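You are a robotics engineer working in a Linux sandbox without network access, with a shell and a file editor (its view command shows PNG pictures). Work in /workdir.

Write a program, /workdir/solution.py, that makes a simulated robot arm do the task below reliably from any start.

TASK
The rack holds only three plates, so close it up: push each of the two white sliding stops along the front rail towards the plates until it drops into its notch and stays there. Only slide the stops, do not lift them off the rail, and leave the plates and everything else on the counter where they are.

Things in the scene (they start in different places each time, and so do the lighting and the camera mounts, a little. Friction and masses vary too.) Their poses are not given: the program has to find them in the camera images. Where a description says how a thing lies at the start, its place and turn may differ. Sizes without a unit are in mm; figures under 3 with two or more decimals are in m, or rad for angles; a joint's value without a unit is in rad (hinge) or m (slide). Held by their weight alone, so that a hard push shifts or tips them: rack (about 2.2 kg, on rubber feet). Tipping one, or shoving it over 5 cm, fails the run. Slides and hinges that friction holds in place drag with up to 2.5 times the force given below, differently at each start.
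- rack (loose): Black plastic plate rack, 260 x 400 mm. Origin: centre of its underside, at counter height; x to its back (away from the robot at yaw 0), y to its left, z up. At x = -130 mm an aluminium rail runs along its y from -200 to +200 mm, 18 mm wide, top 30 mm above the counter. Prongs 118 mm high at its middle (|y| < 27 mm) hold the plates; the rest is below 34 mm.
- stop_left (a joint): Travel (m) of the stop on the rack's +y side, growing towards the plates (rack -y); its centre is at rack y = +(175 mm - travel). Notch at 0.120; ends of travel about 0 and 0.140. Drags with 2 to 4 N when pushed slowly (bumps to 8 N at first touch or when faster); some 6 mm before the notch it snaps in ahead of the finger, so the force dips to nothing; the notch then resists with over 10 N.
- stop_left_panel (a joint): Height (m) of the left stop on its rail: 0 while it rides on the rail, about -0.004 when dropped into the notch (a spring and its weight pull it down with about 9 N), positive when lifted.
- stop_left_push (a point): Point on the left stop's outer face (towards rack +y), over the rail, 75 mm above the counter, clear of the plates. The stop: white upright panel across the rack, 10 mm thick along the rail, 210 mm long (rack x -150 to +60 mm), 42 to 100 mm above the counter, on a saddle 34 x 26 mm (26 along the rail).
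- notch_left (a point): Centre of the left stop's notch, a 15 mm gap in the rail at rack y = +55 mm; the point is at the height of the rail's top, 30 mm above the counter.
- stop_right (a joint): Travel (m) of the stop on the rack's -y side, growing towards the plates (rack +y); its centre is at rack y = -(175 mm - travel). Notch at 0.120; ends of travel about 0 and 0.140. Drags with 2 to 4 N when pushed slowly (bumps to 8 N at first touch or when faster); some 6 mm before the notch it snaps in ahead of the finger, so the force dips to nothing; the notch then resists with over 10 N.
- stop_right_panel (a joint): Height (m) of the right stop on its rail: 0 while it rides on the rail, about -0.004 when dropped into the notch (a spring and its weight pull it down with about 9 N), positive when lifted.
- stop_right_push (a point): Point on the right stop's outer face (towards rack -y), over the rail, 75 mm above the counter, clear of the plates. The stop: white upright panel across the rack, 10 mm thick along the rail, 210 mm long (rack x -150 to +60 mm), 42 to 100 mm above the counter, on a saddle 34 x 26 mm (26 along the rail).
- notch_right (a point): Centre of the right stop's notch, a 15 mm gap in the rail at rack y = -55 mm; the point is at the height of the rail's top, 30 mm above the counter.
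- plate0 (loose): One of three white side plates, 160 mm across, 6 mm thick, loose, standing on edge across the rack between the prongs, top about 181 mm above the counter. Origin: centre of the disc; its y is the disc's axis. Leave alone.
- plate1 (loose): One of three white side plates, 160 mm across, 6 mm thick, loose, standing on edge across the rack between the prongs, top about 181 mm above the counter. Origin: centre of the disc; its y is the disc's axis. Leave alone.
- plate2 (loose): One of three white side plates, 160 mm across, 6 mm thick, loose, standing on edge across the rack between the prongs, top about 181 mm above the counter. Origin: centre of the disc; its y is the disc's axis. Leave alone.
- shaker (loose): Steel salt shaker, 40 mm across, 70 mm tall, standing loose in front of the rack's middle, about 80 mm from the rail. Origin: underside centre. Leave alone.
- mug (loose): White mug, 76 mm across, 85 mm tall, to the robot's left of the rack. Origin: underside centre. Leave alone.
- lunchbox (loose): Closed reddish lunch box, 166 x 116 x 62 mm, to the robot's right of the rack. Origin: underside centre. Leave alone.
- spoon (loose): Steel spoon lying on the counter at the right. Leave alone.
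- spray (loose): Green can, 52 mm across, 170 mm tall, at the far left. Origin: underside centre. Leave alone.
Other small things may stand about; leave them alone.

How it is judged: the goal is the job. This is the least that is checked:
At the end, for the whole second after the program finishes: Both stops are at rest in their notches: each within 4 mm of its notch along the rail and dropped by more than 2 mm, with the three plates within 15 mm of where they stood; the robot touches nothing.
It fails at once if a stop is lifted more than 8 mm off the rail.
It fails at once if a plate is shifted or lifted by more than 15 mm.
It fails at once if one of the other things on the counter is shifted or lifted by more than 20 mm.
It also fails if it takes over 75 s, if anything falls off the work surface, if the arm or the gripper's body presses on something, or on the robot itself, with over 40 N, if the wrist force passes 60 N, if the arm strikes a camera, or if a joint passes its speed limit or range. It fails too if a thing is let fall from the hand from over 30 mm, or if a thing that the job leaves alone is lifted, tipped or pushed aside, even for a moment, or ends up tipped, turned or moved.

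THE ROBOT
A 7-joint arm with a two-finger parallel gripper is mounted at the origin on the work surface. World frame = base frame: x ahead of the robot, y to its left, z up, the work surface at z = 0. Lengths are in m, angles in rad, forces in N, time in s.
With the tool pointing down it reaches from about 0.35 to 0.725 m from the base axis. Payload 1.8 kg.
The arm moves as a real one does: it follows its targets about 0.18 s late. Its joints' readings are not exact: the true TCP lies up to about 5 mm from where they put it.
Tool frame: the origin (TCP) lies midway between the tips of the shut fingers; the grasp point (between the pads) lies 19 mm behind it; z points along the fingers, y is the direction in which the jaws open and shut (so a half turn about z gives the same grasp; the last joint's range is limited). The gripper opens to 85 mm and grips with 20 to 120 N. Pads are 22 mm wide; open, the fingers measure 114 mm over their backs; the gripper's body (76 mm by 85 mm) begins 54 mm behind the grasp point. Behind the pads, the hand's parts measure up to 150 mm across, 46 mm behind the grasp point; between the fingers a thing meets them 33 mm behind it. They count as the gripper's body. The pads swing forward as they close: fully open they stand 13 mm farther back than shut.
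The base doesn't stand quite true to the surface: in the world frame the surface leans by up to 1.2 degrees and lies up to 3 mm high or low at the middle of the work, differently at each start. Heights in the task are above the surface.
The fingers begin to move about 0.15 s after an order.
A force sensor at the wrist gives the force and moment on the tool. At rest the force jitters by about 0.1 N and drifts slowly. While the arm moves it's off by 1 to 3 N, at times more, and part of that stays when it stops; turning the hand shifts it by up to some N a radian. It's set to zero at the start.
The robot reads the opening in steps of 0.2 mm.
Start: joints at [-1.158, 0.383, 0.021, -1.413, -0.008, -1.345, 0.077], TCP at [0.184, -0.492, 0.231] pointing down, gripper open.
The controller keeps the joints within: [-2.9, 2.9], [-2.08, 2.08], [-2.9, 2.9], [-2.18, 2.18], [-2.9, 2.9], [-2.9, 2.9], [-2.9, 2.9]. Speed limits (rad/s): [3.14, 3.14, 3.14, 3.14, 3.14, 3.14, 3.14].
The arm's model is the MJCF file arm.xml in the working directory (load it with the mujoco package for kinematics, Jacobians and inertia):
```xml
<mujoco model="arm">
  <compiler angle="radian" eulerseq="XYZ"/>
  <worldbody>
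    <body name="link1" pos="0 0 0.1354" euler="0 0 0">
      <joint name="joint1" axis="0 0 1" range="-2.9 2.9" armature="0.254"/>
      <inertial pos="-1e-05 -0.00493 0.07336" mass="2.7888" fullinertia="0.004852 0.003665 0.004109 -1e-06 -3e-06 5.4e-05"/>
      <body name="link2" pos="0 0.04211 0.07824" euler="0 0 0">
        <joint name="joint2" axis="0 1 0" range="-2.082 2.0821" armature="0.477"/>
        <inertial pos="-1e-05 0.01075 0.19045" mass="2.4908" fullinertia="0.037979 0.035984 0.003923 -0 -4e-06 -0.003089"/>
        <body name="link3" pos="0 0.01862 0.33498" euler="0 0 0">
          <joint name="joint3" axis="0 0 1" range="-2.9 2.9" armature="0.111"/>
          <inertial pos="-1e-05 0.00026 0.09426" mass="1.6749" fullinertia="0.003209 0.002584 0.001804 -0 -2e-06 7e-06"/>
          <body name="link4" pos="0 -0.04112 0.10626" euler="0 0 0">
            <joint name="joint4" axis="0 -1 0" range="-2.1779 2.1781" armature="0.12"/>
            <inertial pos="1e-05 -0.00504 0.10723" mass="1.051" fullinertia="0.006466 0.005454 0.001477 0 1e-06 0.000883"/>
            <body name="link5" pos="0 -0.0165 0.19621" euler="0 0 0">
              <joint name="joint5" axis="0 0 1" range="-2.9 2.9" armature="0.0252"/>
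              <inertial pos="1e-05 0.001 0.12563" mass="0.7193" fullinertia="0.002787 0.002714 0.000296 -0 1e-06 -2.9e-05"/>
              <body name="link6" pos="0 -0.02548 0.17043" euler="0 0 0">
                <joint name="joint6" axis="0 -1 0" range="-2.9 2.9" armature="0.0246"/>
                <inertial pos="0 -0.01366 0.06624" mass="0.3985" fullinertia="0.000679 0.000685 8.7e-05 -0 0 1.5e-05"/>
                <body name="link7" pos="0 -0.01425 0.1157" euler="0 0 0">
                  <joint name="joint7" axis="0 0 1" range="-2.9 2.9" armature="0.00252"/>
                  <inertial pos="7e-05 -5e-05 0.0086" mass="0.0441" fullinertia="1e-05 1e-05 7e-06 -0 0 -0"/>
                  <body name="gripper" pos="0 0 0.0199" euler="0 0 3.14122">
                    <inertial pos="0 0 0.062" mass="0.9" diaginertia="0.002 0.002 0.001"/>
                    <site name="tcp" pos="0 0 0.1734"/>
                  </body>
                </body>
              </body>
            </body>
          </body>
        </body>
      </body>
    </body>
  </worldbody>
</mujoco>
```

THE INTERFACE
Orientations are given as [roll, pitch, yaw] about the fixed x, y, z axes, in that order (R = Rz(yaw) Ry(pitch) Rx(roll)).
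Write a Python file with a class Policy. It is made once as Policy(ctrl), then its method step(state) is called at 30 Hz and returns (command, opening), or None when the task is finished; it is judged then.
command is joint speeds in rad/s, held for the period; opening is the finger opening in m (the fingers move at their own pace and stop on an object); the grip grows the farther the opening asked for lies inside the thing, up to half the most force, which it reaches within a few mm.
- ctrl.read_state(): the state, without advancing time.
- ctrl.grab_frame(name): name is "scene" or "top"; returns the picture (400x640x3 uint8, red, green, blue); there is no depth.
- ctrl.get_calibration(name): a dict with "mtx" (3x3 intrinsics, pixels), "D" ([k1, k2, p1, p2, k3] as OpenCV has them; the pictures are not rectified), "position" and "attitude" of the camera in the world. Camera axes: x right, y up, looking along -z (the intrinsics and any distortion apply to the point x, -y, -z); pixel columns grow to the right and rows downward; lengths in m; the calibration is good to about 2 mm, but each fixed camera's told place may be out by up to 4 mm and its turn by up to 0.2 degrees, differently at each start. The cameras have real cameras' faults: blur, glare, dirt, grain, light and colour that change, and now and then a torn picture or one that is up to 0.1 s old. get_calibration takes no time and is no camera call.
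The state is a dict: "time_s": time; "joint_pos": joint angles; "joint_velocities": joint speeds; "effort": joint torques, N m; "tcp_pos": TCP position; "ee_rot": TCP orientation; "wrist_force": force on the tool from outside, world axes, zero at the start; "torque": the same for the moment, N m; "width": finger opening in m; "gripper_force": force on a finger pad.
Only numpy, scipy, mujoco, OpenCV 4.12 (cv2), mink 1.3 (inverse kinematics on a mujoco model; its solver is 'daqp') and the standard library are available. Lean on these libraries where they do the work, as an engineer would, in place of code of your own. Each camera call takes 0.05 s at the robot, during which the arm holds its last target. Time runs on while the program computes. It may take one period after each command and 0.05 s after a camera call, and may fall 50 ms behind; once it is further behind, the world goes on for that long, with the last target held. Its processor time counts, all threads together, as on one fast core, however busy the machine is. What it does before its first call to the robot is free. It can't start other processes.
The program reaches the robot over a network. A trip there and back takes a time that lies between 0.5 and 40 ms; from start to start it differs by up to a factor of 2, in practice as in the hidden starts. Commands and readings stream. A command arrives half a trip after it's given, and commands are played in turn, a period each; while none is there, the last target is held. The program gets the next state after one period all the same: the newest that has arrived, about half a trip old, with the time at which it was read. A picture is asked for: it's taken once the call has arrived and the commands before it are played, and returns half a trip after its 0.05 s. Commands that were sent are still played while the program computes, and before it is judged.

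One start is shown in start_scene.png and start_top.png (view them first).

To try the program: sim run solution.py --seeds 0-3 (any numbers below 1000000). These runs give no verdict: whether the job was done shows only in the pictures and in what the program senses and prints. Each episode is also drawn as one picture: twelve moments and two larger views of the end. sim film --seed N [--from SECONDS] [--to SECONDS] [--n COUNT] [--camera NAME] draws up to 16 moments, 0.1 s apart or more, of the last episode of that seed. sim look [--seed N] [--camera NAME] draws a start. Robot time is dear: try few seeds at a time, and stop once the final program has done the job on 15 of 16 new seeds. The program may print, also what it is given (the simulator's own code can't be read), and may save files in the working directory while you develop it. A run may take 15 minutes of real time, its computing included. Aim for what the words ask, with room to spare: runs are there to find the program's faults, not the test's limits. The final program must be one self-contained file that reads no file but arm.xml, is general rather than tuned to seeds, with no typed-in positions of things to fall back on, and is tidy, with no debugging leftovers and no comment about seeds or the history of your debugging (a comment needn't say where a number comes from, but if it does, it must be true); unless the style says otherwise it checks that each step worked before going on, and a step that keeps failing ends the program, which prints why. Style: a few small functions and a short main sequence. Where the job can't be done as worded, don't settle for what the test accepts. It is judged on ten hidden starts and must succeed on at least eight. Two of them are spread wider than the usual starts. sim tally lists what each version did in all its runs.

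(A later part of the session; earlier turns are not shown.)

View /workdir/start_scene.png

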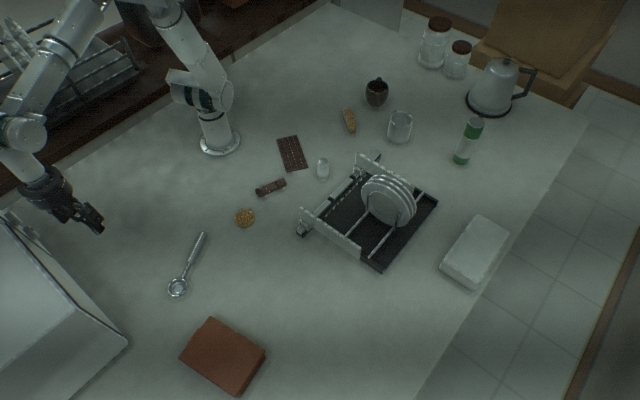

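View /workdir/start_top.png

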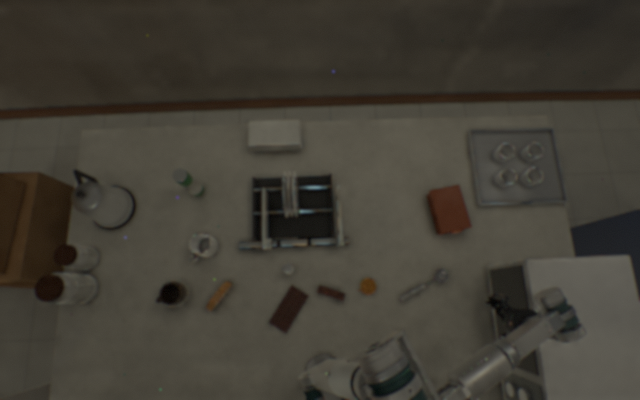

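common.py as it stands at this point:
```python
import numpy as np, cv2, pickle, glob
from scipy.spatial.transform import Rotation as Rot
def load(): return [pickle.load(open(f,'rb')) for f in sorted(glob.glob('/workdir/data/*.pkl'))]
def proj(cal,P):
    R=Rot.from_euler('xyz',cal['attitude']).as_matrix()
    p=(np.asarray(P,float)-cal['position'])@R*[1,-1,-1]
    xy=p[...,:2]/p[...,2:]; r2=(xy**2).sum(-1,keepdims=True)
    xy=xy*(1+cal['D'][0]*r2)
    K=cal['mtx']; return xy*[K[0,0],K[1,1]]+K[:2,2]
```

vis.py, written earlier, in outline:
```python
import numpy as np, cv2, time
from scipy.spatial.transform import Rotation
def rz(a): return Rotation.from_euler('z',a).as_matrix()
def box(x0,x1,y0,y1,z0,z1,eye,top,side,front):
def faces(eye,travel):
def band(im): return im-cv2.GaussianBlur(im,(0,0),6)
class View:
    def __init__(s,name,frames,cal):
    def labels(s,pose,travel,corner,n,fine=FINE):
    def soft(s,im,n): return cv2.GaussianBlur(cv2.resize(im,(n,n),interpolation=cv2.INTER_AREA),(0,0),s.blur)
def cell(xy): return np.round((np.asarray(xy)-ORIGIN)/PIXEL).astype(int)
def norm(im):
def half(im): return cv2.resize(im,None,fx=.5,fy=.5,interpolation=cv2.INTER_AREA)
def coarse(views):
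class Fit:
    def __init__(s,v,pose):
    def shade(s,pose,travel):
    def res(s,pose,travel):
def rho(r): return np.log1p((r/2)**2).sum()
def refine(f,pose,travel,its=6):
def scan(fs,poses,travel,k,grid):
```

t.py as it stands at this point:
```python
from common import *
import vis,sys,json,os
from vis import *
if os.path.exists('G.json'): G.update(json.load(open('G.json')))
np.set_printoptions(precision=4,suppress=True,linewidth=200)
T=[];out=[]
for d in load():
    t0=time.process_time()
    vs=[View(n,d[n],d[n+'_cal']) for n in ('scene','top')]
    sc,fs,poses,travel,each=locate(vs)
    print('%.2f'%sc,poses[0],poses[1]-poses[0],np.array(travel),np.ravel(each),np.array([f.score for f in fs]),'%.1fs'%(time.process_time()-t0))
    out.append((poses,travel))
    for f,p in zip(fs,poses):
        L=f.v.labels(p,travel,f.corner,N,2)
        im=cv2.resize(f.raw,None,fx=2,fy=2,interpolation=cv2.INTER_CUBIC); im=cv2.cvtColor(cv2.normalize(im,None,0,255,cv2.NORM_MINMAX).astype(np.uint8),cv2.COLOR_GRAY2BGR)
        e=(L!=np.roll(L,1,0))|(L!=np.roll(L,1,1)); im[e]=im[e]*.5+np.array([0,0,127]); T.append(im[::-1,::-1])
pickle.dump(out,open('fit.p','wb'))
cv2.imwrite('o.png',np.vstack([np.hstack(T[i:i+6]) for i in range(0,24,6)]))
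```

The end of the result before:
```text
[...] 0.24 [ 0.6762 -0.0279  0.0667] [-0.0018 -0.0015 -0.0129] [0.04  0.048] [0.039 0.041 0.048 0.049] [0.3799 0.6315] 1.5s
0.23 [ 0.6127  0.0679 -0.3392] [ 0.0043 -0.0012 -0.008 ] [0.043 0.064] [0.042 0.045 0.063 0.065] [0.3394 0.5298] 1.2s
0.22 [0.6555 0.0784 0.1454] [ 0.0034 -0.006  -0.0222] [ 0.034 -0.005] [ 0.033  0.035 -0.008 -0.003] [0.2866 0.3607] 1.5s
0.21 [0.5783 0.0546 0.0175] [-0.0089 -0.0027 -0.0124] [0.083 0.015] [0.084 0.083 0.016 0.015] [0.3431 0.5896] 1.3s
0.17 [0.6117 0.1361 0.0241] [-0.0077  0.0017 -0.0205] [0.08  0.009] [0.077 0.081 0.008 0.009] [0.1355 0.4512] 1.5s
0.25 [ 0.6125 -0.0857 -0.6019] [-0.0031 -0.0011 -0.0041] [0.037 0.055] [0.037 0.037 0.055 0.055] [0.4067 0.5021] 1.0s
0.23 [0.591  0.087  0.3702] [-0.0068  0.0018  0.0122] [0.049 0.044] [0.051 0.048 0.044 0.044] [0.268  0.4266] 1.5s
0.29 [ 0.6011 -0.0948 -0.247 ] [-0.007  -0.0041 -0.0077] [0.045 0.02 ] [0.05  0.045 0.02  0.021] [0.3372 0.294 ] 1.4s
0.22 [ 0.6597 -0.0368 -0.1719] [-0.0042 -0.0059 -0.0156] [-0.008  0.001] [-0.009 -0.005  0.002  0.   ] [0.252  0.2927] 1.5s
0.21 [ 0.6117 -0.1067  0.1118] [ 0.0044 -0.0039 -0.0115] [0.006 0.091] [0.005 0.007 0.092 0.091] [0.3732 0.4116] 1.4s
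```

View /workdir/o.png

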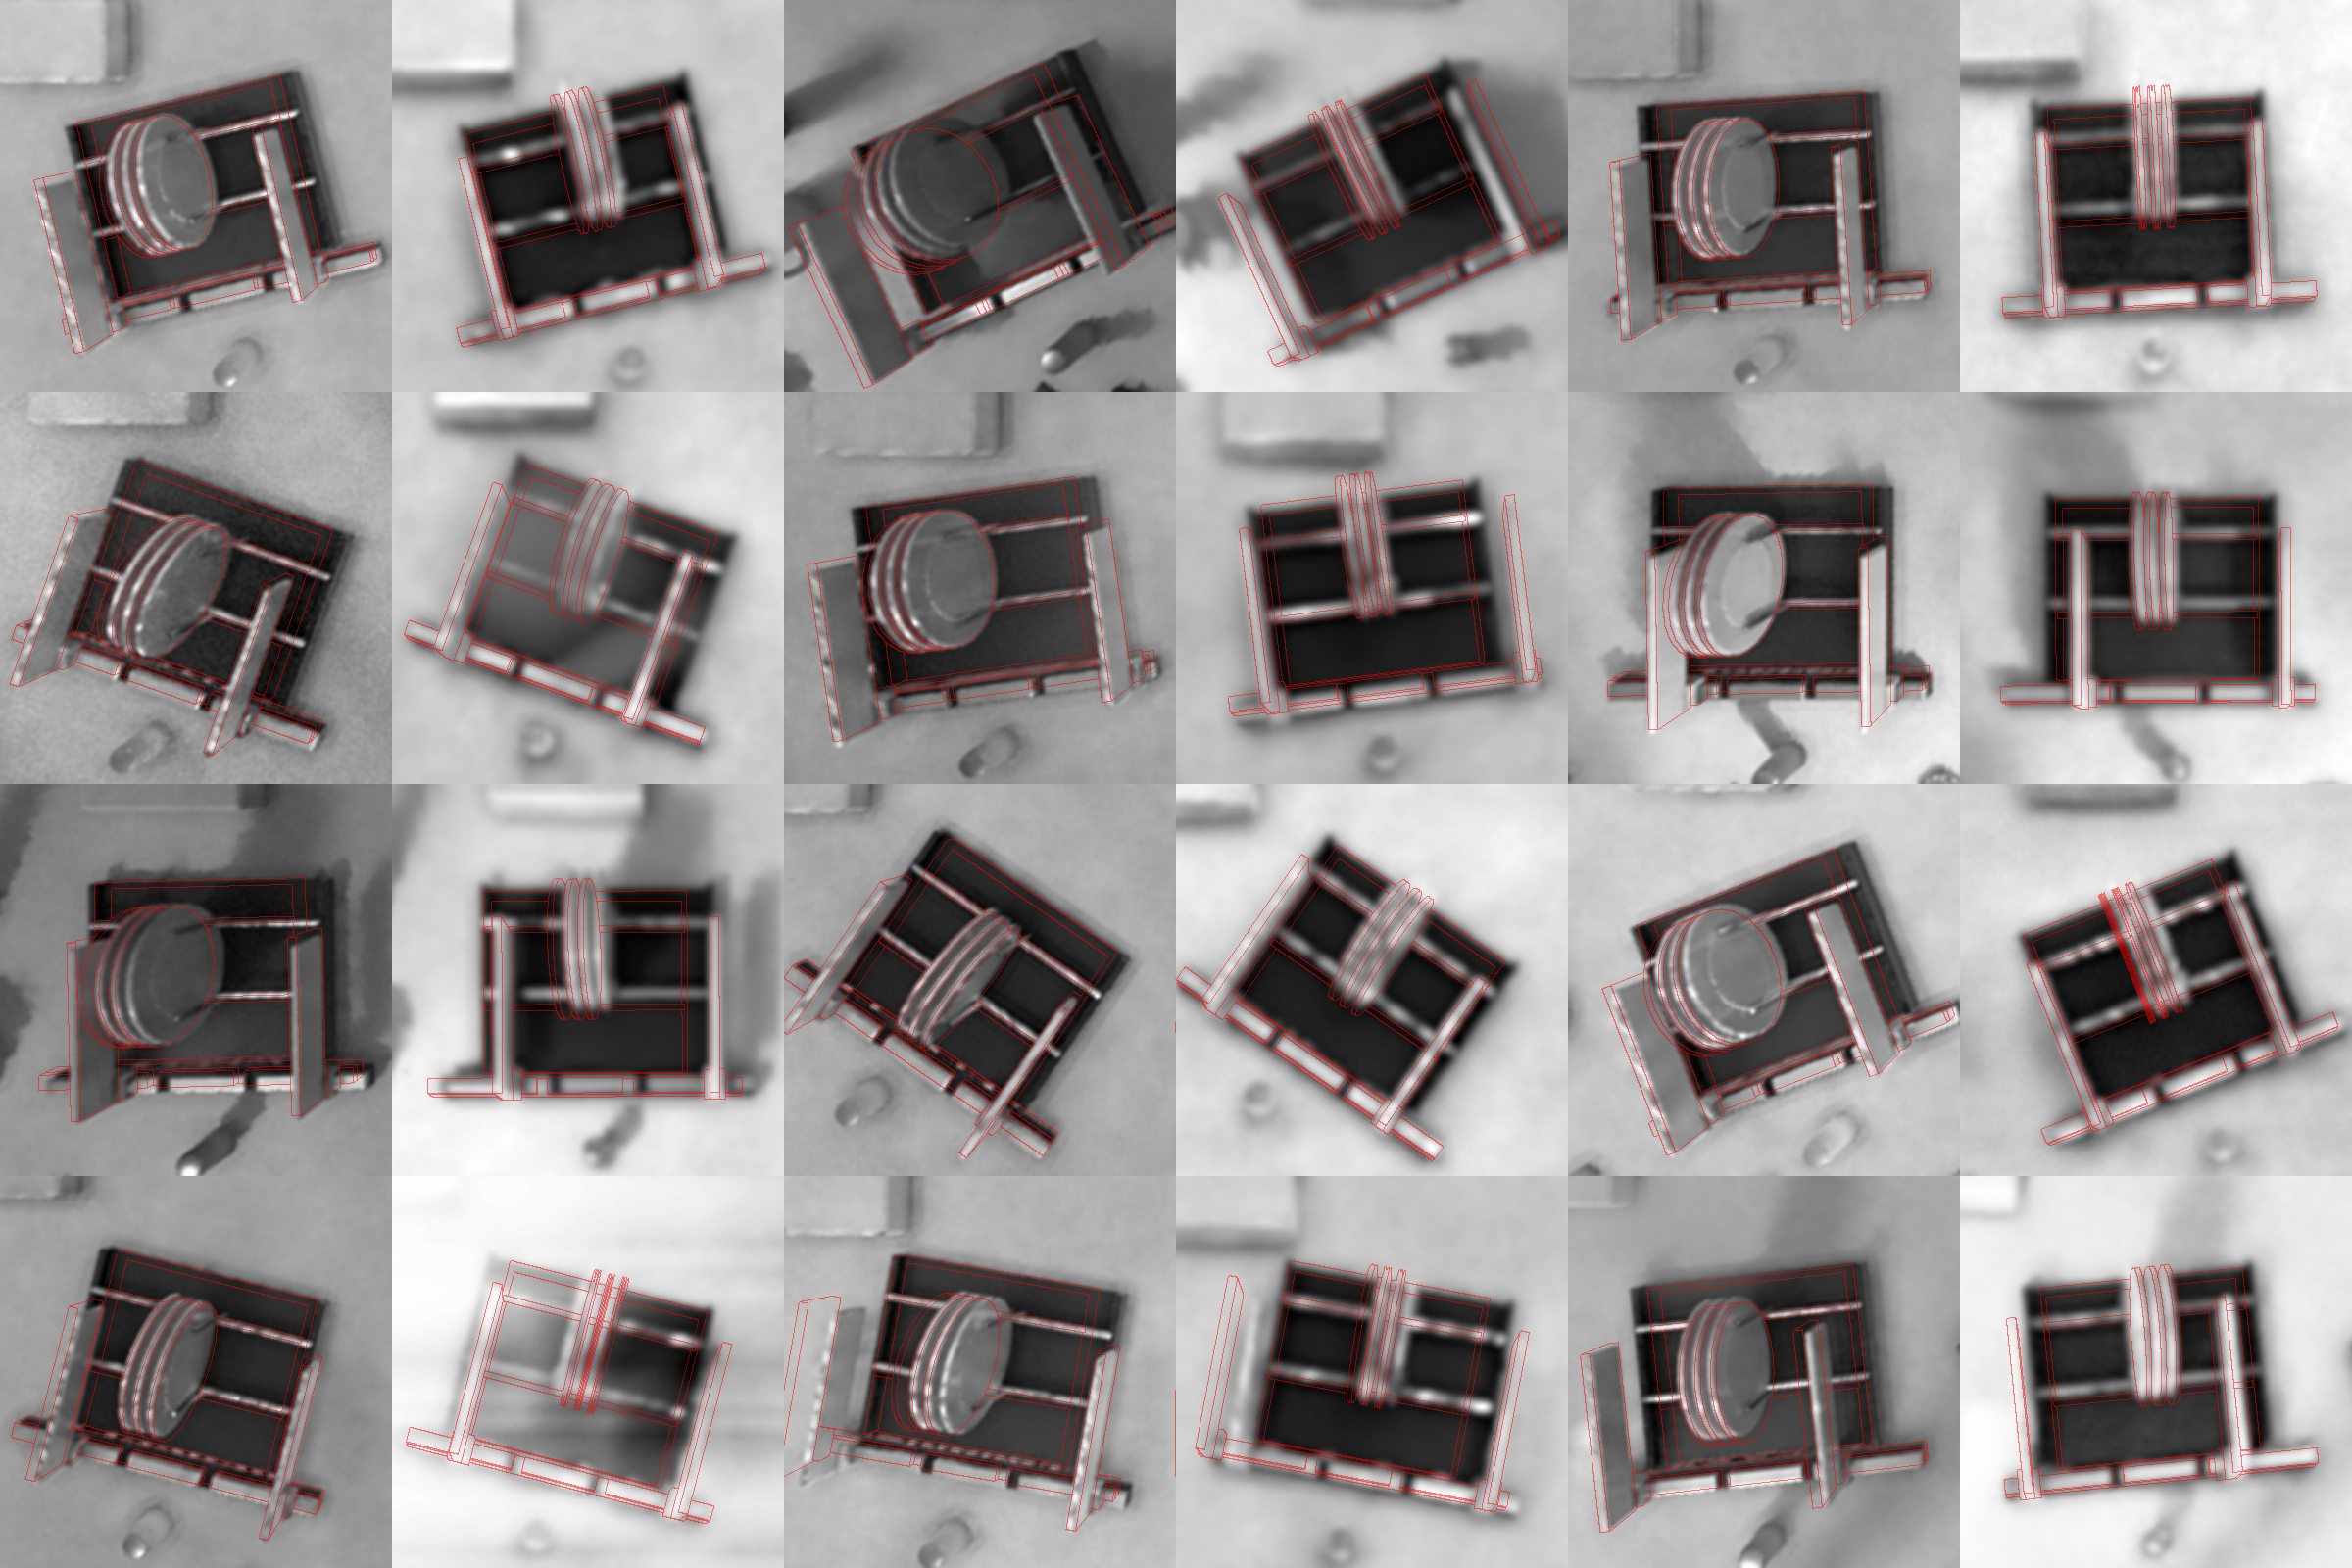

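```bash
cd /workdir; cat > geo.py <<'E'
from common import *
import vis,json,os
from vis import *
G.update(hy=.14,r0=-.022,px=.025,x1=.122,py=.015)
if os.path.exists('G.json'): G.update(json.load(open('G.json')))
D=load(); V=[[View(n,d[n],d[n+'_cal']) for n in ('scene','top')] for d in D]
keys=list(G)
for outer in range(2):
  S=[locate(v)[1:4] for v in V]
  for it in range(6):
    H=np.eye(len(keys))*5; g=np.zeros(len(keys))
    for fs,poses,tr in S:
        for i,f in enumerate(fs):
            poses[i]=p=refine(f,poses[i],tr,1); f.shade(p,tr)
            r=f.res(p,tr); w=1/np.sqrt(1+(r/2)**2); J=[]
            for k in keys:
                G[k]+=.001; a=f.res(p,tr); G[k]-=.002; b=f.res(p,tr); G[k]+=.001; J.append((a-b)/2)
            J=np.array(J).T*w[:,None]; H+=J.T@J; g+=J.T@(r*w)
    d=np.clip(-1.5*np.linalg.solve(H,g),-3,3)
    for k,x in zip(keys,d): G[k]+=x*.001
    print({k:round(float(v)*1000,1) for k,v in G.items()})
json.dump(G,open('G.json','w'))
for b in (.6,.8,1,1.3,1.6,2,2.4):
    sc=[]
    for fs,poses,tr in S:
        for f,p in zip(fs,poses): f.v.blur=b; f.shade(p,tr); sc.append(f.score)
    print(b,np.mean(sc[::2]),np.mean(sc[1::2]))
E
export OPENBLAS_NUM_THREADS=1; python geo.py; python t.py
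```

View /workdir/o.png

```text
{'x0': -112.6, 'x1': 122.3, 'hy': 142.7, 'h': 22.3, 'hf': 10.5, 'r0': -20.5, 'r1': 70.3, 'rz': 30.0, 'rw': 3.0, 'px': 26.1, 'py': 16.0, 'rb': 18.9, 'rbw': 10.9}
{'x0': -114.0, 'x1': 122.7, 'hy': 145.0, 'h': 21.2, 'hf': 7.5, 'r0': -19.8, 'r1': 70.7, 'rz': 31.3, 'rw': 3.0, 'px': 26.3, 'py': 16.2, 'rb': 18.2, 'rbw': 11.7}
{'x0': -114.4, 'x1': 123.0, 'hy': 146.9, 'h': 19.5, 'hf': 4.5, 'r0': -19.3, 'r1': 71.1, 'rz': 32.6, 'rw': 3.0, 'px': 26.5, 'py': 16.2, 'rb': 17.2, 'rbw': 12.5}
{'x0': -113.8, 'x1': 123.3, 'hy': 148.3, 'h': 18.2, 'hf': 4.3, 'r0': -18.8, 'r1': 71.5, 'rz': 33.8, 'rw': 3.0, 'px': 26.8, 'py': 16.3, 'rb': 16.0, 'rbw': 13.3}
{'x0': -113.3, 'x1': 123.5, 'hy': 149.1, 'h': 18.1, 'hf': 4.1, 'r0': -18.4, 'r1': 71.8, 'rz': 34.7, 'rw': 3.2, 'px': 27.0, 'py': 16.3, 'rb': 14.7, 'rbw': 14.0}
{'x0': -112.8, 'x1': 123.7, 'hy': 149.5, 'h': 18.2, 'hf': 5.0, 'r0': -18.1, 'r1': 72.0, 'rz': 35.3, 'rw': 3.3, 'px': 27.2, 'py': 16.3, 'rb': 13.6, 'rbw': 14.4}
{'x0': -112.3, 'x1': 123.9, 'hy': 149.8, 'h': 18.8, 'hf': 5.4, 'r0': -17.7, 'r1': 72.4, 'rz': 36.0, 'rw': 3.3, 'px': 27.4, 'py': 16.4, 'rb': 12.7, 'rbw': 14.8}
{'x0': -112.1, 'x1': 124.1, 'hy': 150.0, 'h': 19.1, 'hf': 5.9, 'r0': -17.5, 'r1': 72.6, 'rz': 36.6, 'rw': 3.4, 'px': 27.5, 'py': 16.4, 'rb': 12.1, 'rbw': 15.1}
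{'x0': -111.9, 'x1': 124.2, 'hy': 150.2, 'h': 19.6, 'hf': 6.2, 'r0': -17.3, 'r1': 72.8, 'rz': 36.8, 'rw': 3.4, 'px': 27.6, 'py': 16.4, 'rb': 11.6, 'rbw': 15.3}
{'x0': -111.8, 'x1': 124.3, 'hy': 150.3, 'h': 19.9, 'hf': 5.9, 'r0': -17.1, 'r1': 72.9, 'rz': 37.0, 'rw': 3.4, 'px': 27.7, 'py': 16.4, 'rb': 11.1, 'rbw': 15.4}
{'x0': -111.7, 'x1': 124.4, 'hy': 150.4, 'h': 20.2, 'hf': 5.8, 'r0': -16.9, 'r1': 73.1, 'rz': 37.2, 'rw': 3.4, 'px': 27.9, 'py': 16.4, 'rb': 10.9, 'rbw': 15.5}
{'x0': -111.7, 'x1': 124.5, 'hy': 150.4, 'h': 20.6, 'hf': 5.8, 'r0': -16.8, 'r1': 73.2, 'rz': 37.3, 'rw': 3.4, 'px': 28.0, 'py': 16.4, 'rb': 11.0, 'rbw': 15.4}
0.6 0.69031066 0.6883164
0.8 0.704201 0.7211732
1 0.7072633 0.7488226
1.3 0.69808817 0.7840261
1.6 0.67563444 0.80936193
2 0.6309267 0.8250975
2.4 0.5775869 0.8210655
0.37 [ 0.6805 -0.0441  0.2406] [ 0.0017 -0.0058 -0.0007] [0.021 0.063] [0.025 0.02  0.06  0.063] [0.6677 0.8118] 1.4s
0.27 [0.5728 0.1476 0.4329] [-0.0059  0.0083 -0.0028] [-0.002  0.044] [-0.003 -0.001  0.044  0.044] [0.5832 0.7796] 1.3s
0.34 [ 0.6723 -0.0281  0.0555] [ 0.0044 -0.001  -0.0002] [0.04  0.047] [0.039 0.04  0.047 0.048] [0.7333 0.8046] 1.0s
0.38 [ 0.6111  0.0665 -0.3421] [ 0.0052 -0.004  -0.0109] [0.04  0.068] [0.04  0.04  0.065 0.069] [0.5921 0.7758] 0.8s
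0.39 [0.6508 0.0701 0.1319] [-0.0008 -0.0023  0.0014] [ 0.028 -0.002] [ 0.027  0.028 -0.002  0.   ] [0.6417 0.7709] 0.9s
0.37 [0.5736 0.0494 0.0028] [-0.0033 -0.0015 -0.0025] [0.079 0.02 ] [0.08  0.079 0.02  0.018] [0.6679 0.8771] 0.8s
0.31 [0.6061 0.1247 0.0199] [ 0.0009  0.0014 -0.0133] [0.069 0.021] [0.066 0.069 0.019 0.022] [0.6603 0.7888] 0.8s
0.44 [ 0.6125 -0.0838 -0.6047] [-0.0022 -0.0028  0.0001] [0.039 0.054] [0.039 0.039 0.054 0.055] [0.7737 0.8488] 0.9s
0.33 [0.5928 0.0726 0.3732] [-0.0066  0.0009  0.0061] [0.034 0.059] [0.036 0.033 0.058 0.06 ] [0.7516 0.8331] 0.8s
0.37 [ 0.5994 -0.0917 -0.2474] [-0.0039  0.0025  0.0048] [0.053 0.016] [0.053 0.052 0.016 0.015] [0.7743 0.6235] 1.5s
0.40 [ 0.6539 -0.0539 -0.1768] [-0.0058 -0.0027 -0.0074] [0.01 0.02] [0.009 0.012 0.02  0.019] [0.7994 0.8027] 0.8s
0.38 [ 0.6105 -0.1039  0.106 ] [ 0.0054 -0.002  -0.0012] [0.008 0.076] [0.008 0.007 0.077 0.076] [0.7645 0.8761] 0.9s
```

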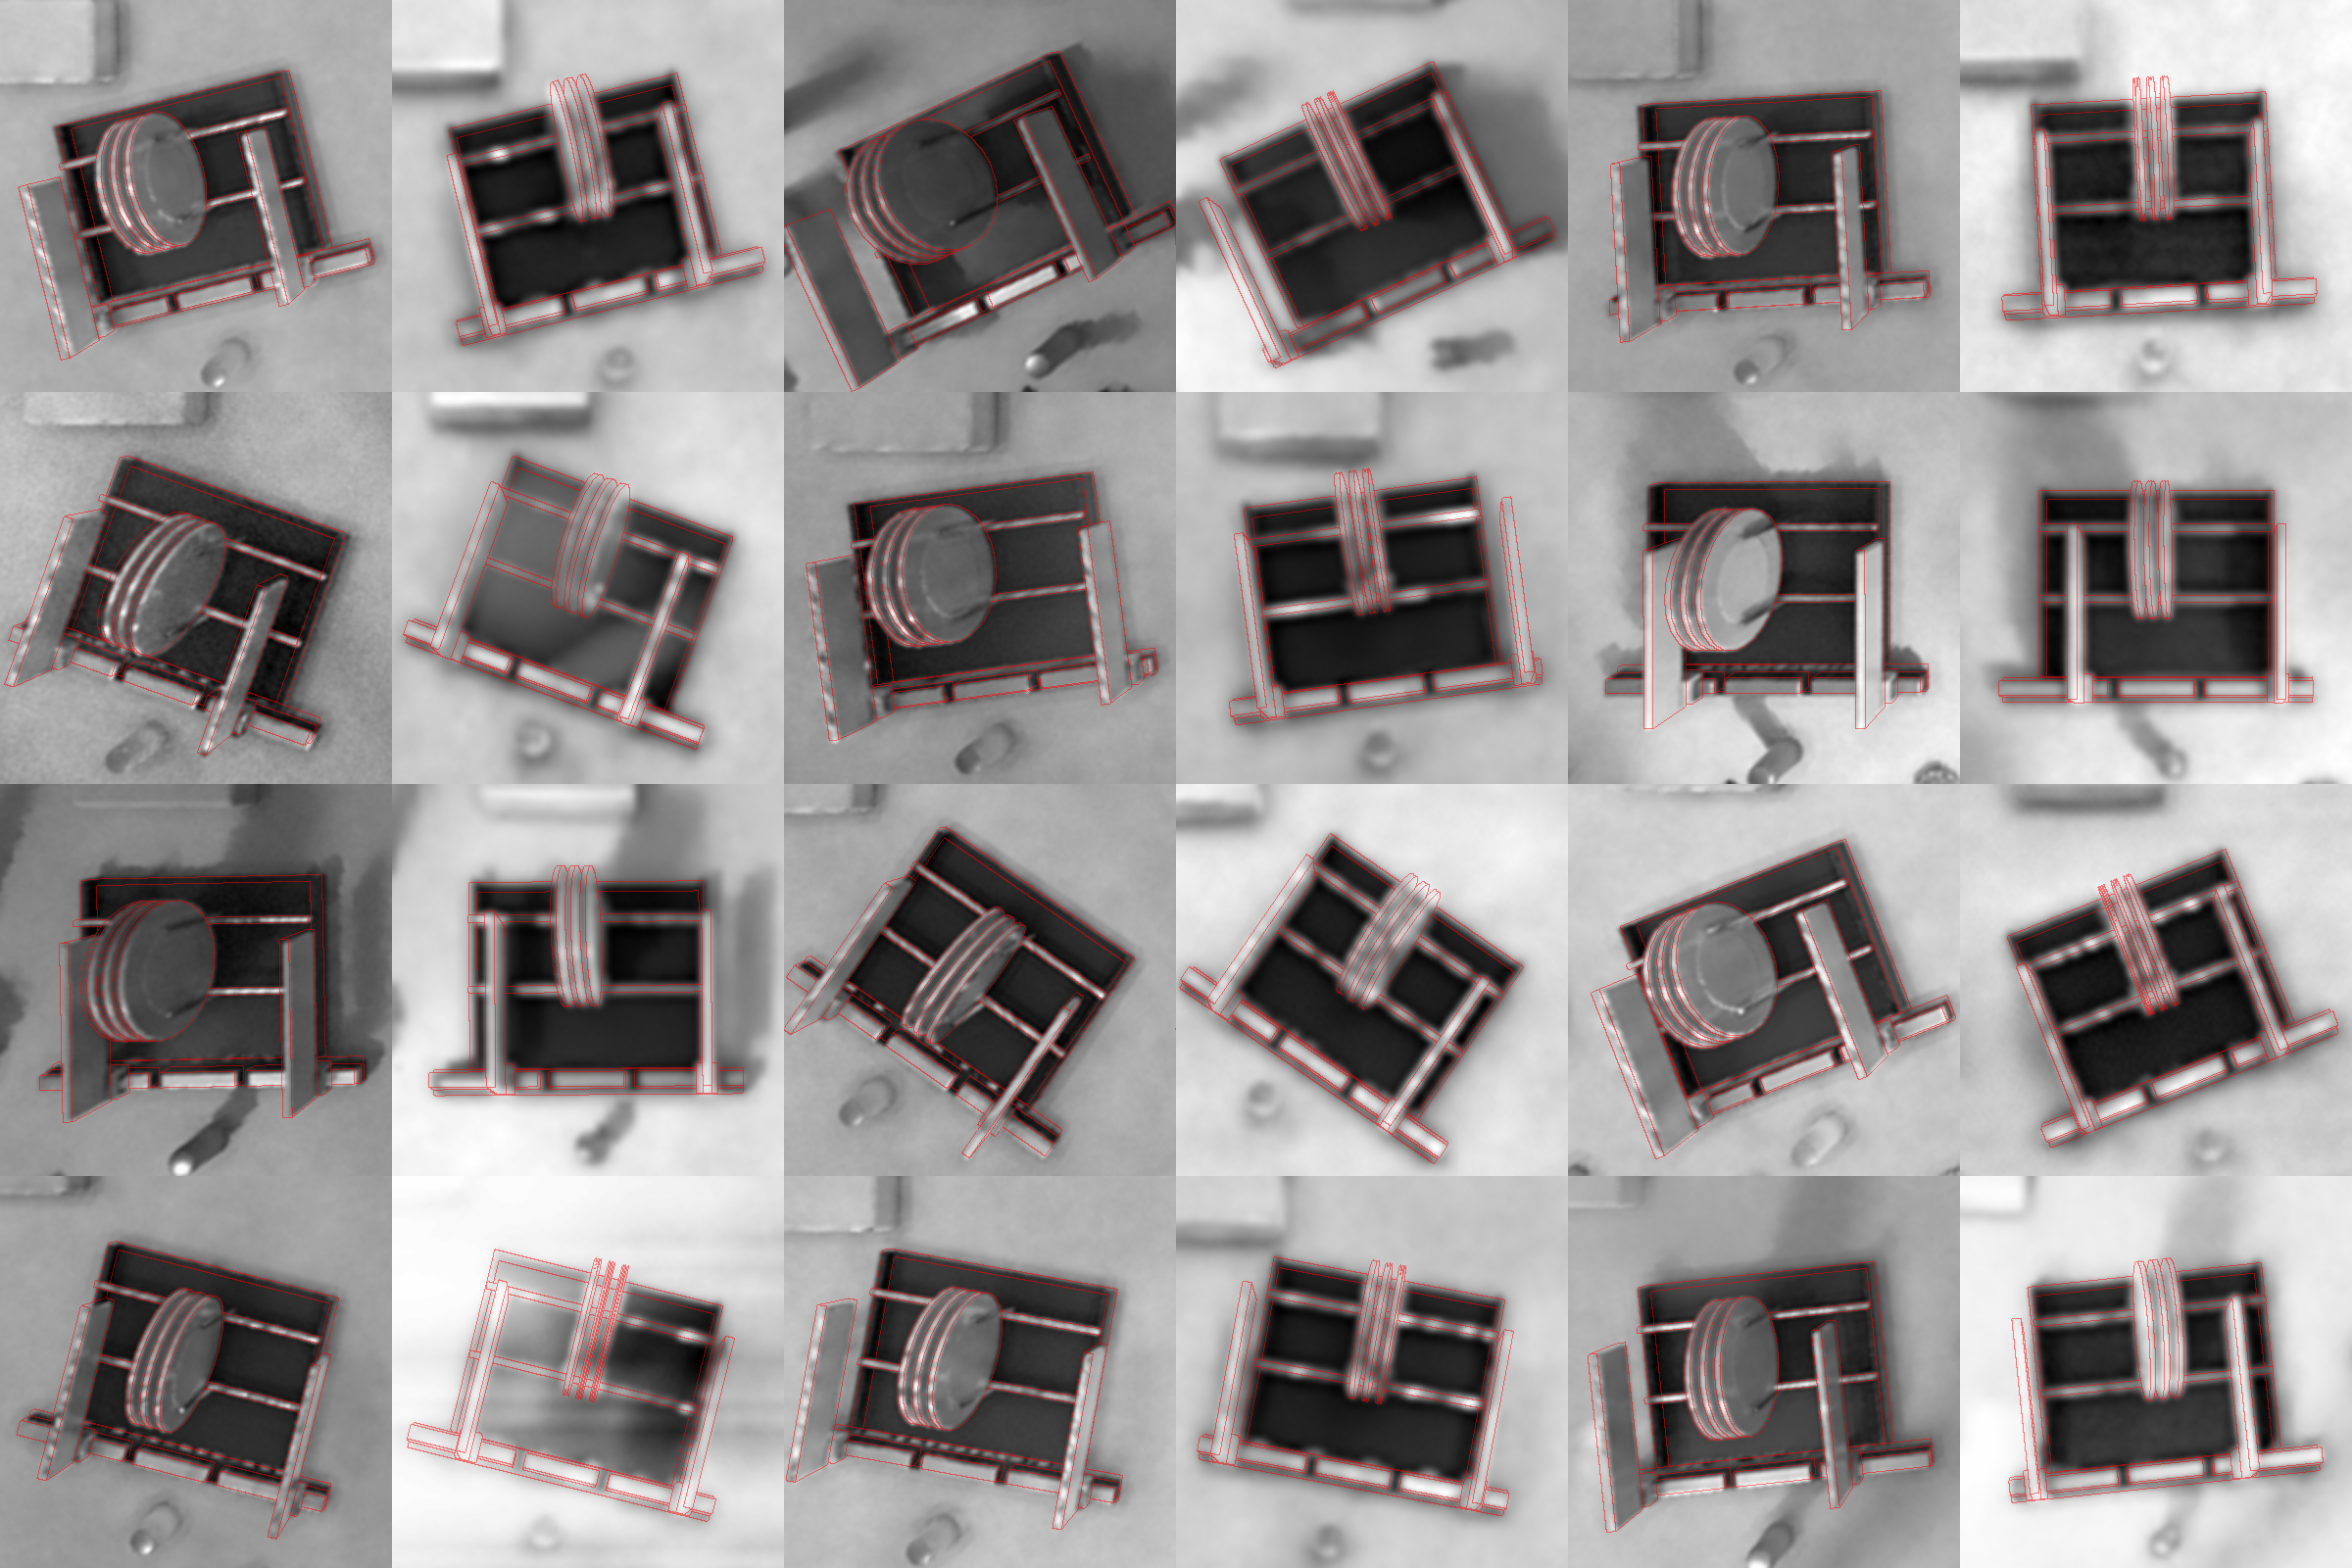

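```bash
cd /workdir; cat > solution.py <<'E'
"""Close up the plate rack: push both sliding stops into their notches.

The rack and its stops are found by fitting a drawn model to both cameras' pictures.
Each stop is pushed with the side of the shut fingers until the wrist force shows the
notch, and the result is checked with the cameras.
"""
import cv2
import mink
import mujoco
import numpy as np
from scipy.spatial.transform import Rotation

cv2.setNumThreads(1)

# Rack frame, metres.
RAIL_X = -0.130
STOP_Y = 0.175              # a stop's centre at zero travel
NOTCH = 0.120               # travel at the notch
SIDES = (1, -1)             # sign of rack y for the left and the right stop
NAMES = ("left", "right")

# Pictures are resampled onto a level grid at the height of the rail.
GRID_ORIGIN = np.array([0.15, -0.65])
GRID_SHAPE = np.array([340, 520])
GRID_Z = 0.030
CELL = 0.0025
WINDOW = 208                # cells on a side of the window round the rack
CAMERA_BLUR = {"scene": 1.0, "top": 2.0}    # cells
(COUNTER, TRAY, RIM, BASE, RAIL, RAIL_SIDE, ROD, PLATE, PLATE_EDGE,
 STOP_TOP, LEFT_FACE, RIGHT_FACE, SADDLE) = range(13)
SHADES = np.float32([.7, .15, .15, .15, .8, .4, .7, .6, .85, .9, .65, .65, .7])
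MIN_FIT = 0.4               # share of the picture's detail that the model must explain

# Motion.
DT = 1 / 30
TRAVEL_Z = 0.260            # fingertip height that clears the plates and the can
HOP_Z = 0.150               # fingertip height that clears the stops
PUSH_Z = 0.072
STANDOFF = 0.005 + 0.011    # half a panel and half a pad
GAP = 0.022                 # room between finger and panel on the way down
MAX_JOINT_SPEED = 1.8


class Failure(Exception):
    """A step that could not be done."""


def turn(yaw):
    return Rotation.from_euler("z", yaw).as_matrix()


def to_world(pose, points):
    """Rack-frame points in the world, for a rack pose (x, y, yaw)."""
    return np.asarray(points) @ turn(pose[2]).T + [pose[0], pose[1], 0]


# ---------------------------------------------------------------- seeing

def box(eye, xs, ys, zs, top, side):
    """The faces of a box that can be seen from eye, as (corners, part)."""
    (x0, x1), (y0, y1), (z0, z1) = xs, ys, zs
    x, y = np.clip(eye[0], x0, x1), np.clip(eye[1], y0, y1)
    faces = []
    if x != eye[0]:
        faces.append(([(x, y0, z0), (x, y1, z0), (x, y1, z1), (x, y0, z1)], side))
    if y != eye[1]:
        faces.append(([(x0, y, z0), (x1, y, z0), (x1, y, z1), (x0, y, z1)], side))
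    return faces + [([(x0, y0, z1), (x1, y0, z1), (x1, y1, z1), (x0, y1, z1)], top)]


def plate(eye, y):
    angle = np.linspace(0, 2 * np.pi, 24, endpoint=False)
    rim = np.c_[0.028 + 0.08 * np.cos(angle), np.full(24, y), 0.101 + 0.08 * np.sin(angle)]
    near = [0, np.copysign(0.003, eye[1] - y), 0]
    return [(rim - near, PLATE_EDGE), (rim, PLATE_EDGE), (rim + near, PLATE)]


def rack_faces(eye, travels):
    """The rack's faces in drawing order; a stop whose travel is None is left out.

    Sizes that the task does not give were measured in camera pictures.
    """
    faces = box(eye, (-.112, .124), (-.150, .150), (.003, .006), TRAY, RIM)
    faces += box(eye, (.119, .124), (-.150, .150), (.003, .021), RIM, RIM)
    for ys in ((-.150, -.145), (.145, .150)):
        faces += box(eye, (-.112, .124), ys, (.003, .021), RIM, RIM)
    faces += box(eye, (-.145, -.115), (-.2, .2), (.003, .011), BASE, BASE)
    for ys in ((-.2, -.0625), (-.0475, .0475), (.0625, .2)):
        faces += box(eye, (-.139, -.121), ys, (.011, .030), RAIL, RAIL_SIDE)
    for x in (-.0165, .0735):
        faces += box(eye, (x - .0034, x + .0034), (-.145, .145), (.032, .035), ROD, ROD)
    upright = [(y, plate(eye, y)) for y in (-.0164, 0, .0164)]
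    for side, travel, face in zip(SIDES, travels, (LEFT_FACE, RIGHT_FACE)):
        if travel is not None:
            y = side * (STOP_Y - travel)
            saddle = box(eye, (-.147, -.113), (y - .013, y + .013), (.022, .042), SADDLE, SADDLE)
            panel = box(eye, (-.150, .060), (y - .005, y + .005), (.042, .100), STOP_TOP, face)
            upright.append((y, saddle + panel))
    for _, part in sorted(upright, key=lambda item: -abs(item[0] - eye[1])):
        faces += part
    return faces


def detail(image):
    """The image without its slow changes of brightness."""
    return image - cv2.GaussianBlur(image, (0, 0), 6)


def halve(image):
    return cv2.resize(image, None, fx=0.5, fy=0.5, interpolation=cv2.INTER_AREA)


def rectify(frames, calibration):
    """The median of the frames, grey, on the level grid."""
    cells = np.moveaxis(np.indices(GRID_SHAPE), 0, -1)
    points = np.dstack([GRID_ORIGIN + cells * CELL, np.full(GRID_SHAPE, GRID_Z)])
    axes = Rotation.from_euler("xyz", calibration["attitude"]).as_matrix() * [1, -1, -1]
    local = (points - calibration["position"]) @ axes
    pixels, _ = cv2.projectPoints(local[::4, ::4].reshape(-1, 3), np.zeros(3), np.zeros(3),
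                                  calibration["mtx"], calibration["D"])
    pixels = np.float32(pixels).reshape(*GRID_SHAPE // 4, 2)
    pixels = cv2.remap(pixels, np.float32(cells[..., ::-1] / 4), None, cv2.INTER_LINEAR,
                       borderMode=cv2.BORDER_REPLICATE)
    grey = np.float32(np.median([cv2.cvtColor(f, cv2.COLOR_RGB2GRAY) for f in frames], axis=0))
    level = cv2.remap(grey, pixels, None, cv2.INTER_CUBIC, borderMode=cv2.BORDER_REPLICATE)
    return cv2.GaussianBlur(level, (0, 0), 0.6)


class View:
    """One camera's picture, and the model as that camera would see it."""

    def __init__(self, name, frames, calibration):
        self.eye = np.array(calibration["position"])
        self.blur = CAMERA_BLUR[name]
        self.image = detail(rectify(frames, calibration))
        self.centre_on([*(GRID_ORIGIN + GRID_SHAPE * CELL / 2), 0])

    def centre_on(self, pose):
        self.pose = np.array(pose, float)
        middle = np.round((self.pose[:2] - GRID_ORIGIN) / CELL).astype(int)
        row, column = self.corner = np.clip(middle - WINDOW // 2, 0, GRID_SHAPE - WINDOW)
        self.window = self.image[row:row + WINDOW, column:column + WINDOW]

    def draw(self, pose, travels, fine=3):
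        """The window with each part's number drawn in, at fine pixels to a cell."""
        faces = rack_faces((self.eye - [pose[0], pose[1], 0]) @ turn(pose[2]), travels)
        rays = to_world(pose, np.concatenate([corners for corners, _ in faces])) - self.eye
        level = self.eye[:2] + rays[:, :2] * (GRID_Z - self.eye[2]) / rays[:, 2:]
        pixels = ((level - GRID_ORIGIN) / CELL - self.corner + 0.5) * fine - 0.5
        pixels = np.round(pixels[:, ::-1] * 16).astype(np.int32, order="C")
        parts = np.zeros((WINDOW * fine, WINDOW * fine), np.uint8)
        for corners, part in faces:
            cv2.fillConvexPoly(parts, pixels[:len(corners)], part, cv2.LINE_8, 4)
            pixels = pixels[len(corners):]
        return parts

    def expose(self, drawing):
        small = cv2.resize(drawing, (WINDOW, WINDOW), interpolation=cv2.INTER_AREA)
        return detail(cv2.GaussianBlur(small, (0, 0), self.blur))

    def match(self, yaw):
        """How well a rack without stops, at this yaw, matches all over the halved grid."""
        energy = cv2.GaussianBlur(halve(self.image) ** 2, (0, 0), 6)
        even = halve(self.image) / np.sqrt(energy + 0.1 * energy.mean() + 1e-6)
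        template = self.expose(SHADES[self.draw([*self.pose[:2], yaw], (None, None), 1)])
        scores = cv2.matchTemplate(even, halve(template), cv2.TM_CCOEFF_NORMED)
        return cv2.GaussianBlur(scores, (0, 0), 1)

    def fit_shades(self, travels):
        """Fit each part's brightness, leaning on the usual shades where little shows."""
        parts = self.draw(self.pose, travels)
        self.near = cv2.dilate(parts[1::3, 1::3], np.ones((11, 11), np.uint8)) > 0
        seen = self.window[self.near]
        basis = np.array([self.expose(np.float32(parts == part))[self.near]
                          for part in range(1, len(SHADES))]).T
        usual = SHADES[1:] - SHADES[COUNTER]
        expected = basis @ usual
        usual = usual * (expected @ seen) / (expected @ expected)
        shades = np.linalg.solve(basis.T @ basis + 2 * np.eye(len(usual)),
                                 basis.T @ seen + 2 * usual)
        self.shades = np.zeros(256, np.float32)
        self.shades[1:len(SHADES)] = shades
        left = seen - basis @ shades
        self.noise = 3 * np.median(abs(left)) + 0.4
        self.fit = 1 - left.var() / (seen.var() + 1e-9)

    def error(self, pose, travels):
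        model = self.expose(cv2.LUT(self.draw(pose, travels), self.shades))
        return (model - self.window) / self.noise

    def fit_pose(self, travels, rounds=4):
        """Robust Gauss-Newton steps on the pose, with the shades refitted in between."""
        steps = np.diag([0.001, 0.001, 0.008])
        for _ in range(rounds):
            self.fit_shades(travels)
            error = self.error(self.pose, travels)[self.near]
            slopes = np.array([(self.error(self.pose + step, travels)
                                - self.error(self.pose - step, travels))[self.near] / 2
                               for step in steps])
            weight = 1 / np.sqrt(1 + error ** 2)
            change = np.linalg.lstsq((slopes * weight).T, -error * weight, rcond=None)[0]
            self.pose += steps @ np.clip(1.5 * change, -4, 4)


def best_travel(views, travels, stop, candidates):
    def cost(travel):
        trial = [travel if i == stop else t for i, t in enumerate(travels)]
        return sum(np.log1p(view.error(view.pose, trial) ** 2).sum() for view in views)
    return min(candidates, key=cost)


def search_rack(views):
    """The rack's rough pose, from anywhere on the grid."""
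    found = []
    for yaw in np.radians(np.arange(-80, 81, 4)):
        _, score, _, place = cv2.minMaxLoc(sum(view.match(yaw) for view in views))
        found.append((score, *(GRID_ORIGIN + (2 * np.array(place[::-1]) + WINDOW // 2) * CELL), yaw))
    return max(found)[1:]


def fit_rack(views, guess):
    """The rack's pose and the stops' travels, or None if no picture fits the model."""
    travels = [None, None]
    for view in views:
        view.centre_on(guess)
        view.fit_pose(travels)
    for stop in (0, 1):
        travels[stop] = best_travel(views, travels, stop, np.arange(0, 0.141, 0.004))
    for view in views:
        view.fit_pose(travels)
    views = [view for view in views if view.fit > MIN_FIT]
    if not views:
        return None
    for stop in (0, 1):
        travels[stop] = best_travel(views, travels, stop,
                                    travels[stop] + np.arange(-0.006, 0.0061, 0.001))
    return np.mean([view.pose for view in views], axis=0), travels


def look(ctrl, guess=None):
    """Measure the rack's pose and the stops' travels."""
    for _ in range(3):
        views = [View(name, [ctrl.grab_frame(name) for _ in range(5)], ctrl.get_calibration(name))
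                 for name in CAMERA_BLUR]
        found = fit_rack(views, search_rack(views) if guess is None else guess)
        if found:
            return found
        guess = None
    raise Failure("the rack can't be made out in the pictures")


# ---------------------------------------------------------------- moving

class Arm:
    """Tool-down motion. The moves are generators that yield one command a period."""

    def __init__(self):
        model = mujoco.MjModel.from_xml_path("arm.xml")
        self.config = mink.Configuration(model)
        self.tool = mink.FrameTask("tcp", "site", position_cost=1.0, orientation_cost=0.1)
        self.posture = mink.PostureTask(model, cost=[0, 0, 0.01, 0, 0.01, 0, 0])
        self.posture.set_target(np.zeros(7))
        self.limits = [
            mink.ConfigurationLimit(model, gain=0.3, min_distance_from_limits=0.04),
            mink.VelocityLimit(model, {f"joint{i}": MAX_JOINT_SPEED for i in range(1, 8)})]

    def start(self, state):
        self.state = state
        self.config.update(np.array(state["joint_pos"]))
        self.target = np.array(state["tcp_pos"])
        self.yaw = state["ee_rot"][2]

    @property
    def position(self):
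        return np.asarray(self.state["tcp_pos"])

    @property
    def force(self):
        return np.asarray(self.state["wrist_force"])

    def command(self, target):
        """Joint speeds that take the commanded pose to target in one period."""
        self.target = np.array(target)
        down = mink.SO3.from_rpy_radians(np.pi, 0, self.yaw)
        self.tool.set_target(mink.SE3.from_rotation_and_translation(down, self.target))
        speeds = mink.solve_ik(self.config, [self.tool, self.posture], DT, "daqp",
                               damping=1e-4, limits=self.limits)
        self.config.integrate_inplace(speeds, DT)
        return speeds

    def hold(self, seconds):
        """Stand still; returns the mean force over the last few periods."""
        forces = []
        for _ in range(round(seconds / DT)):
            yield self.command(self.target)
            forces.append(self.force)
        return np.mean(forces[-5:], axis=0)

    def move(self, goal, speed, yaw=None, max_force=25.0):
        """A smooth straight move; returns False if something is in the way."""
        start, start_yaw, rest = self.target, self.yaw, self.force
        swing = 0.0 if yaw is None else yaw - start_yaw
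        seconds = max(np.linalg.norm(goal - start) / speed, abs(swing) / 0.9, 0.4)
        for phase in np.linspace(0, np.pi, round(seconds / DT) + 1)[1:]:
            share = (1 - np.cos(phase)) / 2
            self.yaw = start_yaw + share * swing
            yield self.command(start + share * (goal - start))
            if np.linalg.norm(self.force - rest) > max_force:
                return False
        return True

    def go(self, goal, speed, yaw=None):
        """A move through space that should be free."""
        if not (yield from self.move(goal, speed, yaw)):
            raise Failure("the hand met something on its way")

    def rise(self, height):
        yield from self.go(np.r_[self.target[:2], height], 0.15)


def finger_place(pose, stop, travel, height):
    """Where the TCP is when the finger touches a stop that stands at this travel."""
    return to_world(pose, [RAIL_X, SIDES[stop] * (STOP_Y - travel + STANDOFF), height])


def hand_yaw(pose):
    """The jaws lie across the rail, in the sense that turns the last joint least."""
    x, y, _ = to_world(pose, [RAIL_X, 0, 0])
    return pose[2] + np.copysign(np.pi / 2, np.arctan2(y, x) - pose[2])


def get_behind(arm, pose, stop, travel):
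    """Lower the fingers over the rail, outside the stop."""
    for gap in (GAP, 2 * GAP):
        above = finger_place(pose, stop, travel - gap, arm.target[2])
        yield from arm.go(above, 0.25, hand_yaw(pose))
        yield from arm.go(np.r_[above[:2], 0.125], 0.15)
        yield from arm.hold(0.3)
        if (yield from arm.move(np.r_[above[:2], PUSH_Z], 0.045, max_force=7.0)):
            return
        yield from arm.rise(HOP_Z)
    raise Failure(f"the fingers can't get down behind the {NAMES[stop]} stop")


#PUSH
def push(arm, pose, stop, travel):
    inward = turn(pose[2]) @ [0, -SIDES[stop], 0]
    zero = finger_place(pose, stop, 0, PUSH_Z)
    rest = yield from arm.hold(0.5)
    while True:
        at = (arm.position - zero) @ inward
        force = (rest - arm.force) @ inward
        speed = 0.02 if travel + 0.008 < at < NOTCH - 0.02 else 0.01
        if at > NOTCH + 0.008 or (at > NOTCH - 0.01 and force > 11) or force > 25:
            break
        yield arm.command(arm.target + inward * speed * DT)
    yield from arm.go(arm.target - inward * 0.02, 0.05)
#END


def close_rack(ctrl, arm):
    """The main sequence: look, push the stops that are open, look again."""
    park, park_yaw = np.r_[arm.target[:2], TRAVEL_Z], arm.yaw
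    pose, travels = look(ctrl)
    for attempt in range(1):
        yield from arm.rise(TRAVEL_Z)
        for stop in (0, 1):
            yield from get_behind(arm, pose, stop, travels[stop])
            yield from push(arm, pose, stop, travels[stop])
            yield from arm.rise(HOP_Z)
        yield from arm.rise(TRAVEL_Z)
        yield from arm.go(park, 0.25, park_yaw)
        yield from arm.hold(0.3)
        pose, travels = look(ctrl, pose)


class Policy:
    def __init__(self, ctrl):
        self.arm = Arm()
        self.arm.start(ctrl.read_state())
        self.commands = close_rack(ctrl, self.arm)

    def step(self, state):
        self.arm.state = state
        try:
            return next(self.commands), 0.0
        except StopIteration:
            return None
        except Failure as reason:
            print(f"Gave up: {reason}.")
            return None
E
cat > dbg_tail.py <<'E'

import pickle as _p, time as _t
_LOG={'looks':[],'steps':[],'push':[],'frames':[]}
_look=look
def look(ctrl,guess=None):
    r=_look(ctrl,guess); _LOG['looks'].append(r); print('look t=%.1f'%ctrl.read_state()['time_s'],np.round(r[0],4),np.round(r[1],3)); return r
_fr=fit_rack
def fit_rack(views,guess):
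    r=_fr(views,guess); print(' fits',[round(float(v.fit),2) for v in views],np.round(views[0].pose-views[1].pose,4)); return r
_VI=View.__init__
def _vi(s,name,frames,cal):
    _LOG['frames'].append((name,frames,cal)); _VI(s,name,frames,cal)
View.__init__=_vi
_push=push
def push(arm,pose,stop,travel):
    a=len(_LOG['steps']); _LOG['push'].append([a,10**6,pose,stop,travel]); r=yield from _push(arm,pose,stop,travel); _LOG['push'][-1][1]=len(_LOG['steps']); return r
_P=Policy
class Policy(_P):
    def step(s,st):
        r=_P.step(s,st); _LOG['steps'].append((st,s.arm.target.copy(),s.arm.config.q.copy()))
        if r is None:
            n='/workdir/logs/%d.p'%_t.time_ns(); _p.dump(_LOG,open(n,'wb')); print(n)
        return r
E
mkdir -p logs; cat solution.py dbg_tail.py > dbg.py; sim run dbg.py --seeds 0-2; python -c "import matplotlib; print('mpl')"
```

```text
seed 0: ran (34.98 s, 1.48 s of it while the program computed)
  peaks (forces smoothed over 0.04 s; joint_speed as a share of its limit): {'wrist_N': 11.35, 'joint_speed': 0.33}
  printed:
     fits [0.59, 0.79] [-0.0059  0.0044  0.0114]
    look t=1.6 [ 0.6133  0.0647 -0.3476] [0.04  0.067]
     fits [0.67, 0.78] [-0.0058  0.0041  0.0107]
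    look t=33.7 [ 0.6135  0.0651 -0.3493] [0.125 0.116]
    /workdir/logs/1799221871636217633.p
seed 1: ran (39.51 s, 1.3 s of it while the program computed)
  peaks (forces smoothed over 0.04 s; joint_speed as a share of its limit): {'wrist_N': 13.21, 'joint_speed': 0.42}
  printed:
     fits [0.59, 0.82] [ 0.0057 -0.0077 -0.0013]
    look t=1.3 [0.5697 0.1522 0.4274] [-0.001  0.044]
     fits [0.55, 0.83] [ 0.0069 -0.0095  0.0078]
    look t=38.2 [0.5687 0.1548 0.4117] [0.117 0.124]
    /workdir/logs/1799221885013126222.p
seed 2: ran (36.44 s, 1.07 s of it while the program computed)
  peaks (forces smoothed over 0.04 s; joint_speed as a share of its limit): {'wrist_N': 11.87, 'joint_speed': 0.36}
  printed:
     fits [0.73, 0.84] [-0.005   0.0008 -0.0005]
    look t=1.2 [ 0.6746 -0.0284  0.0555] [0.04  0.047]
     fits [0.67, 0.86] [-0.0047 -0.0014  0.0003]
    look t=35.1 [ 0.6745 -0.0295  0.0524] [0.119 0.123]
    /workdir/logs/1799221877528744599.p
seed 0 drawn, picture: /workdir/pics/film_15_0.png
seed 1 drawn, picture: /workdir/pics/film_15_1.png
seed 2 drawn, picture: /workdir/pics/film_15_2.png
3 run
Traceback (most recent call last):
  File "<string>", line 1, in <module>
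    import matplotlib; print('mpl')
    ^^^^^^^^^^^^^^^^^
ModuleNotFoundError: No module named 'matplotlib'
```

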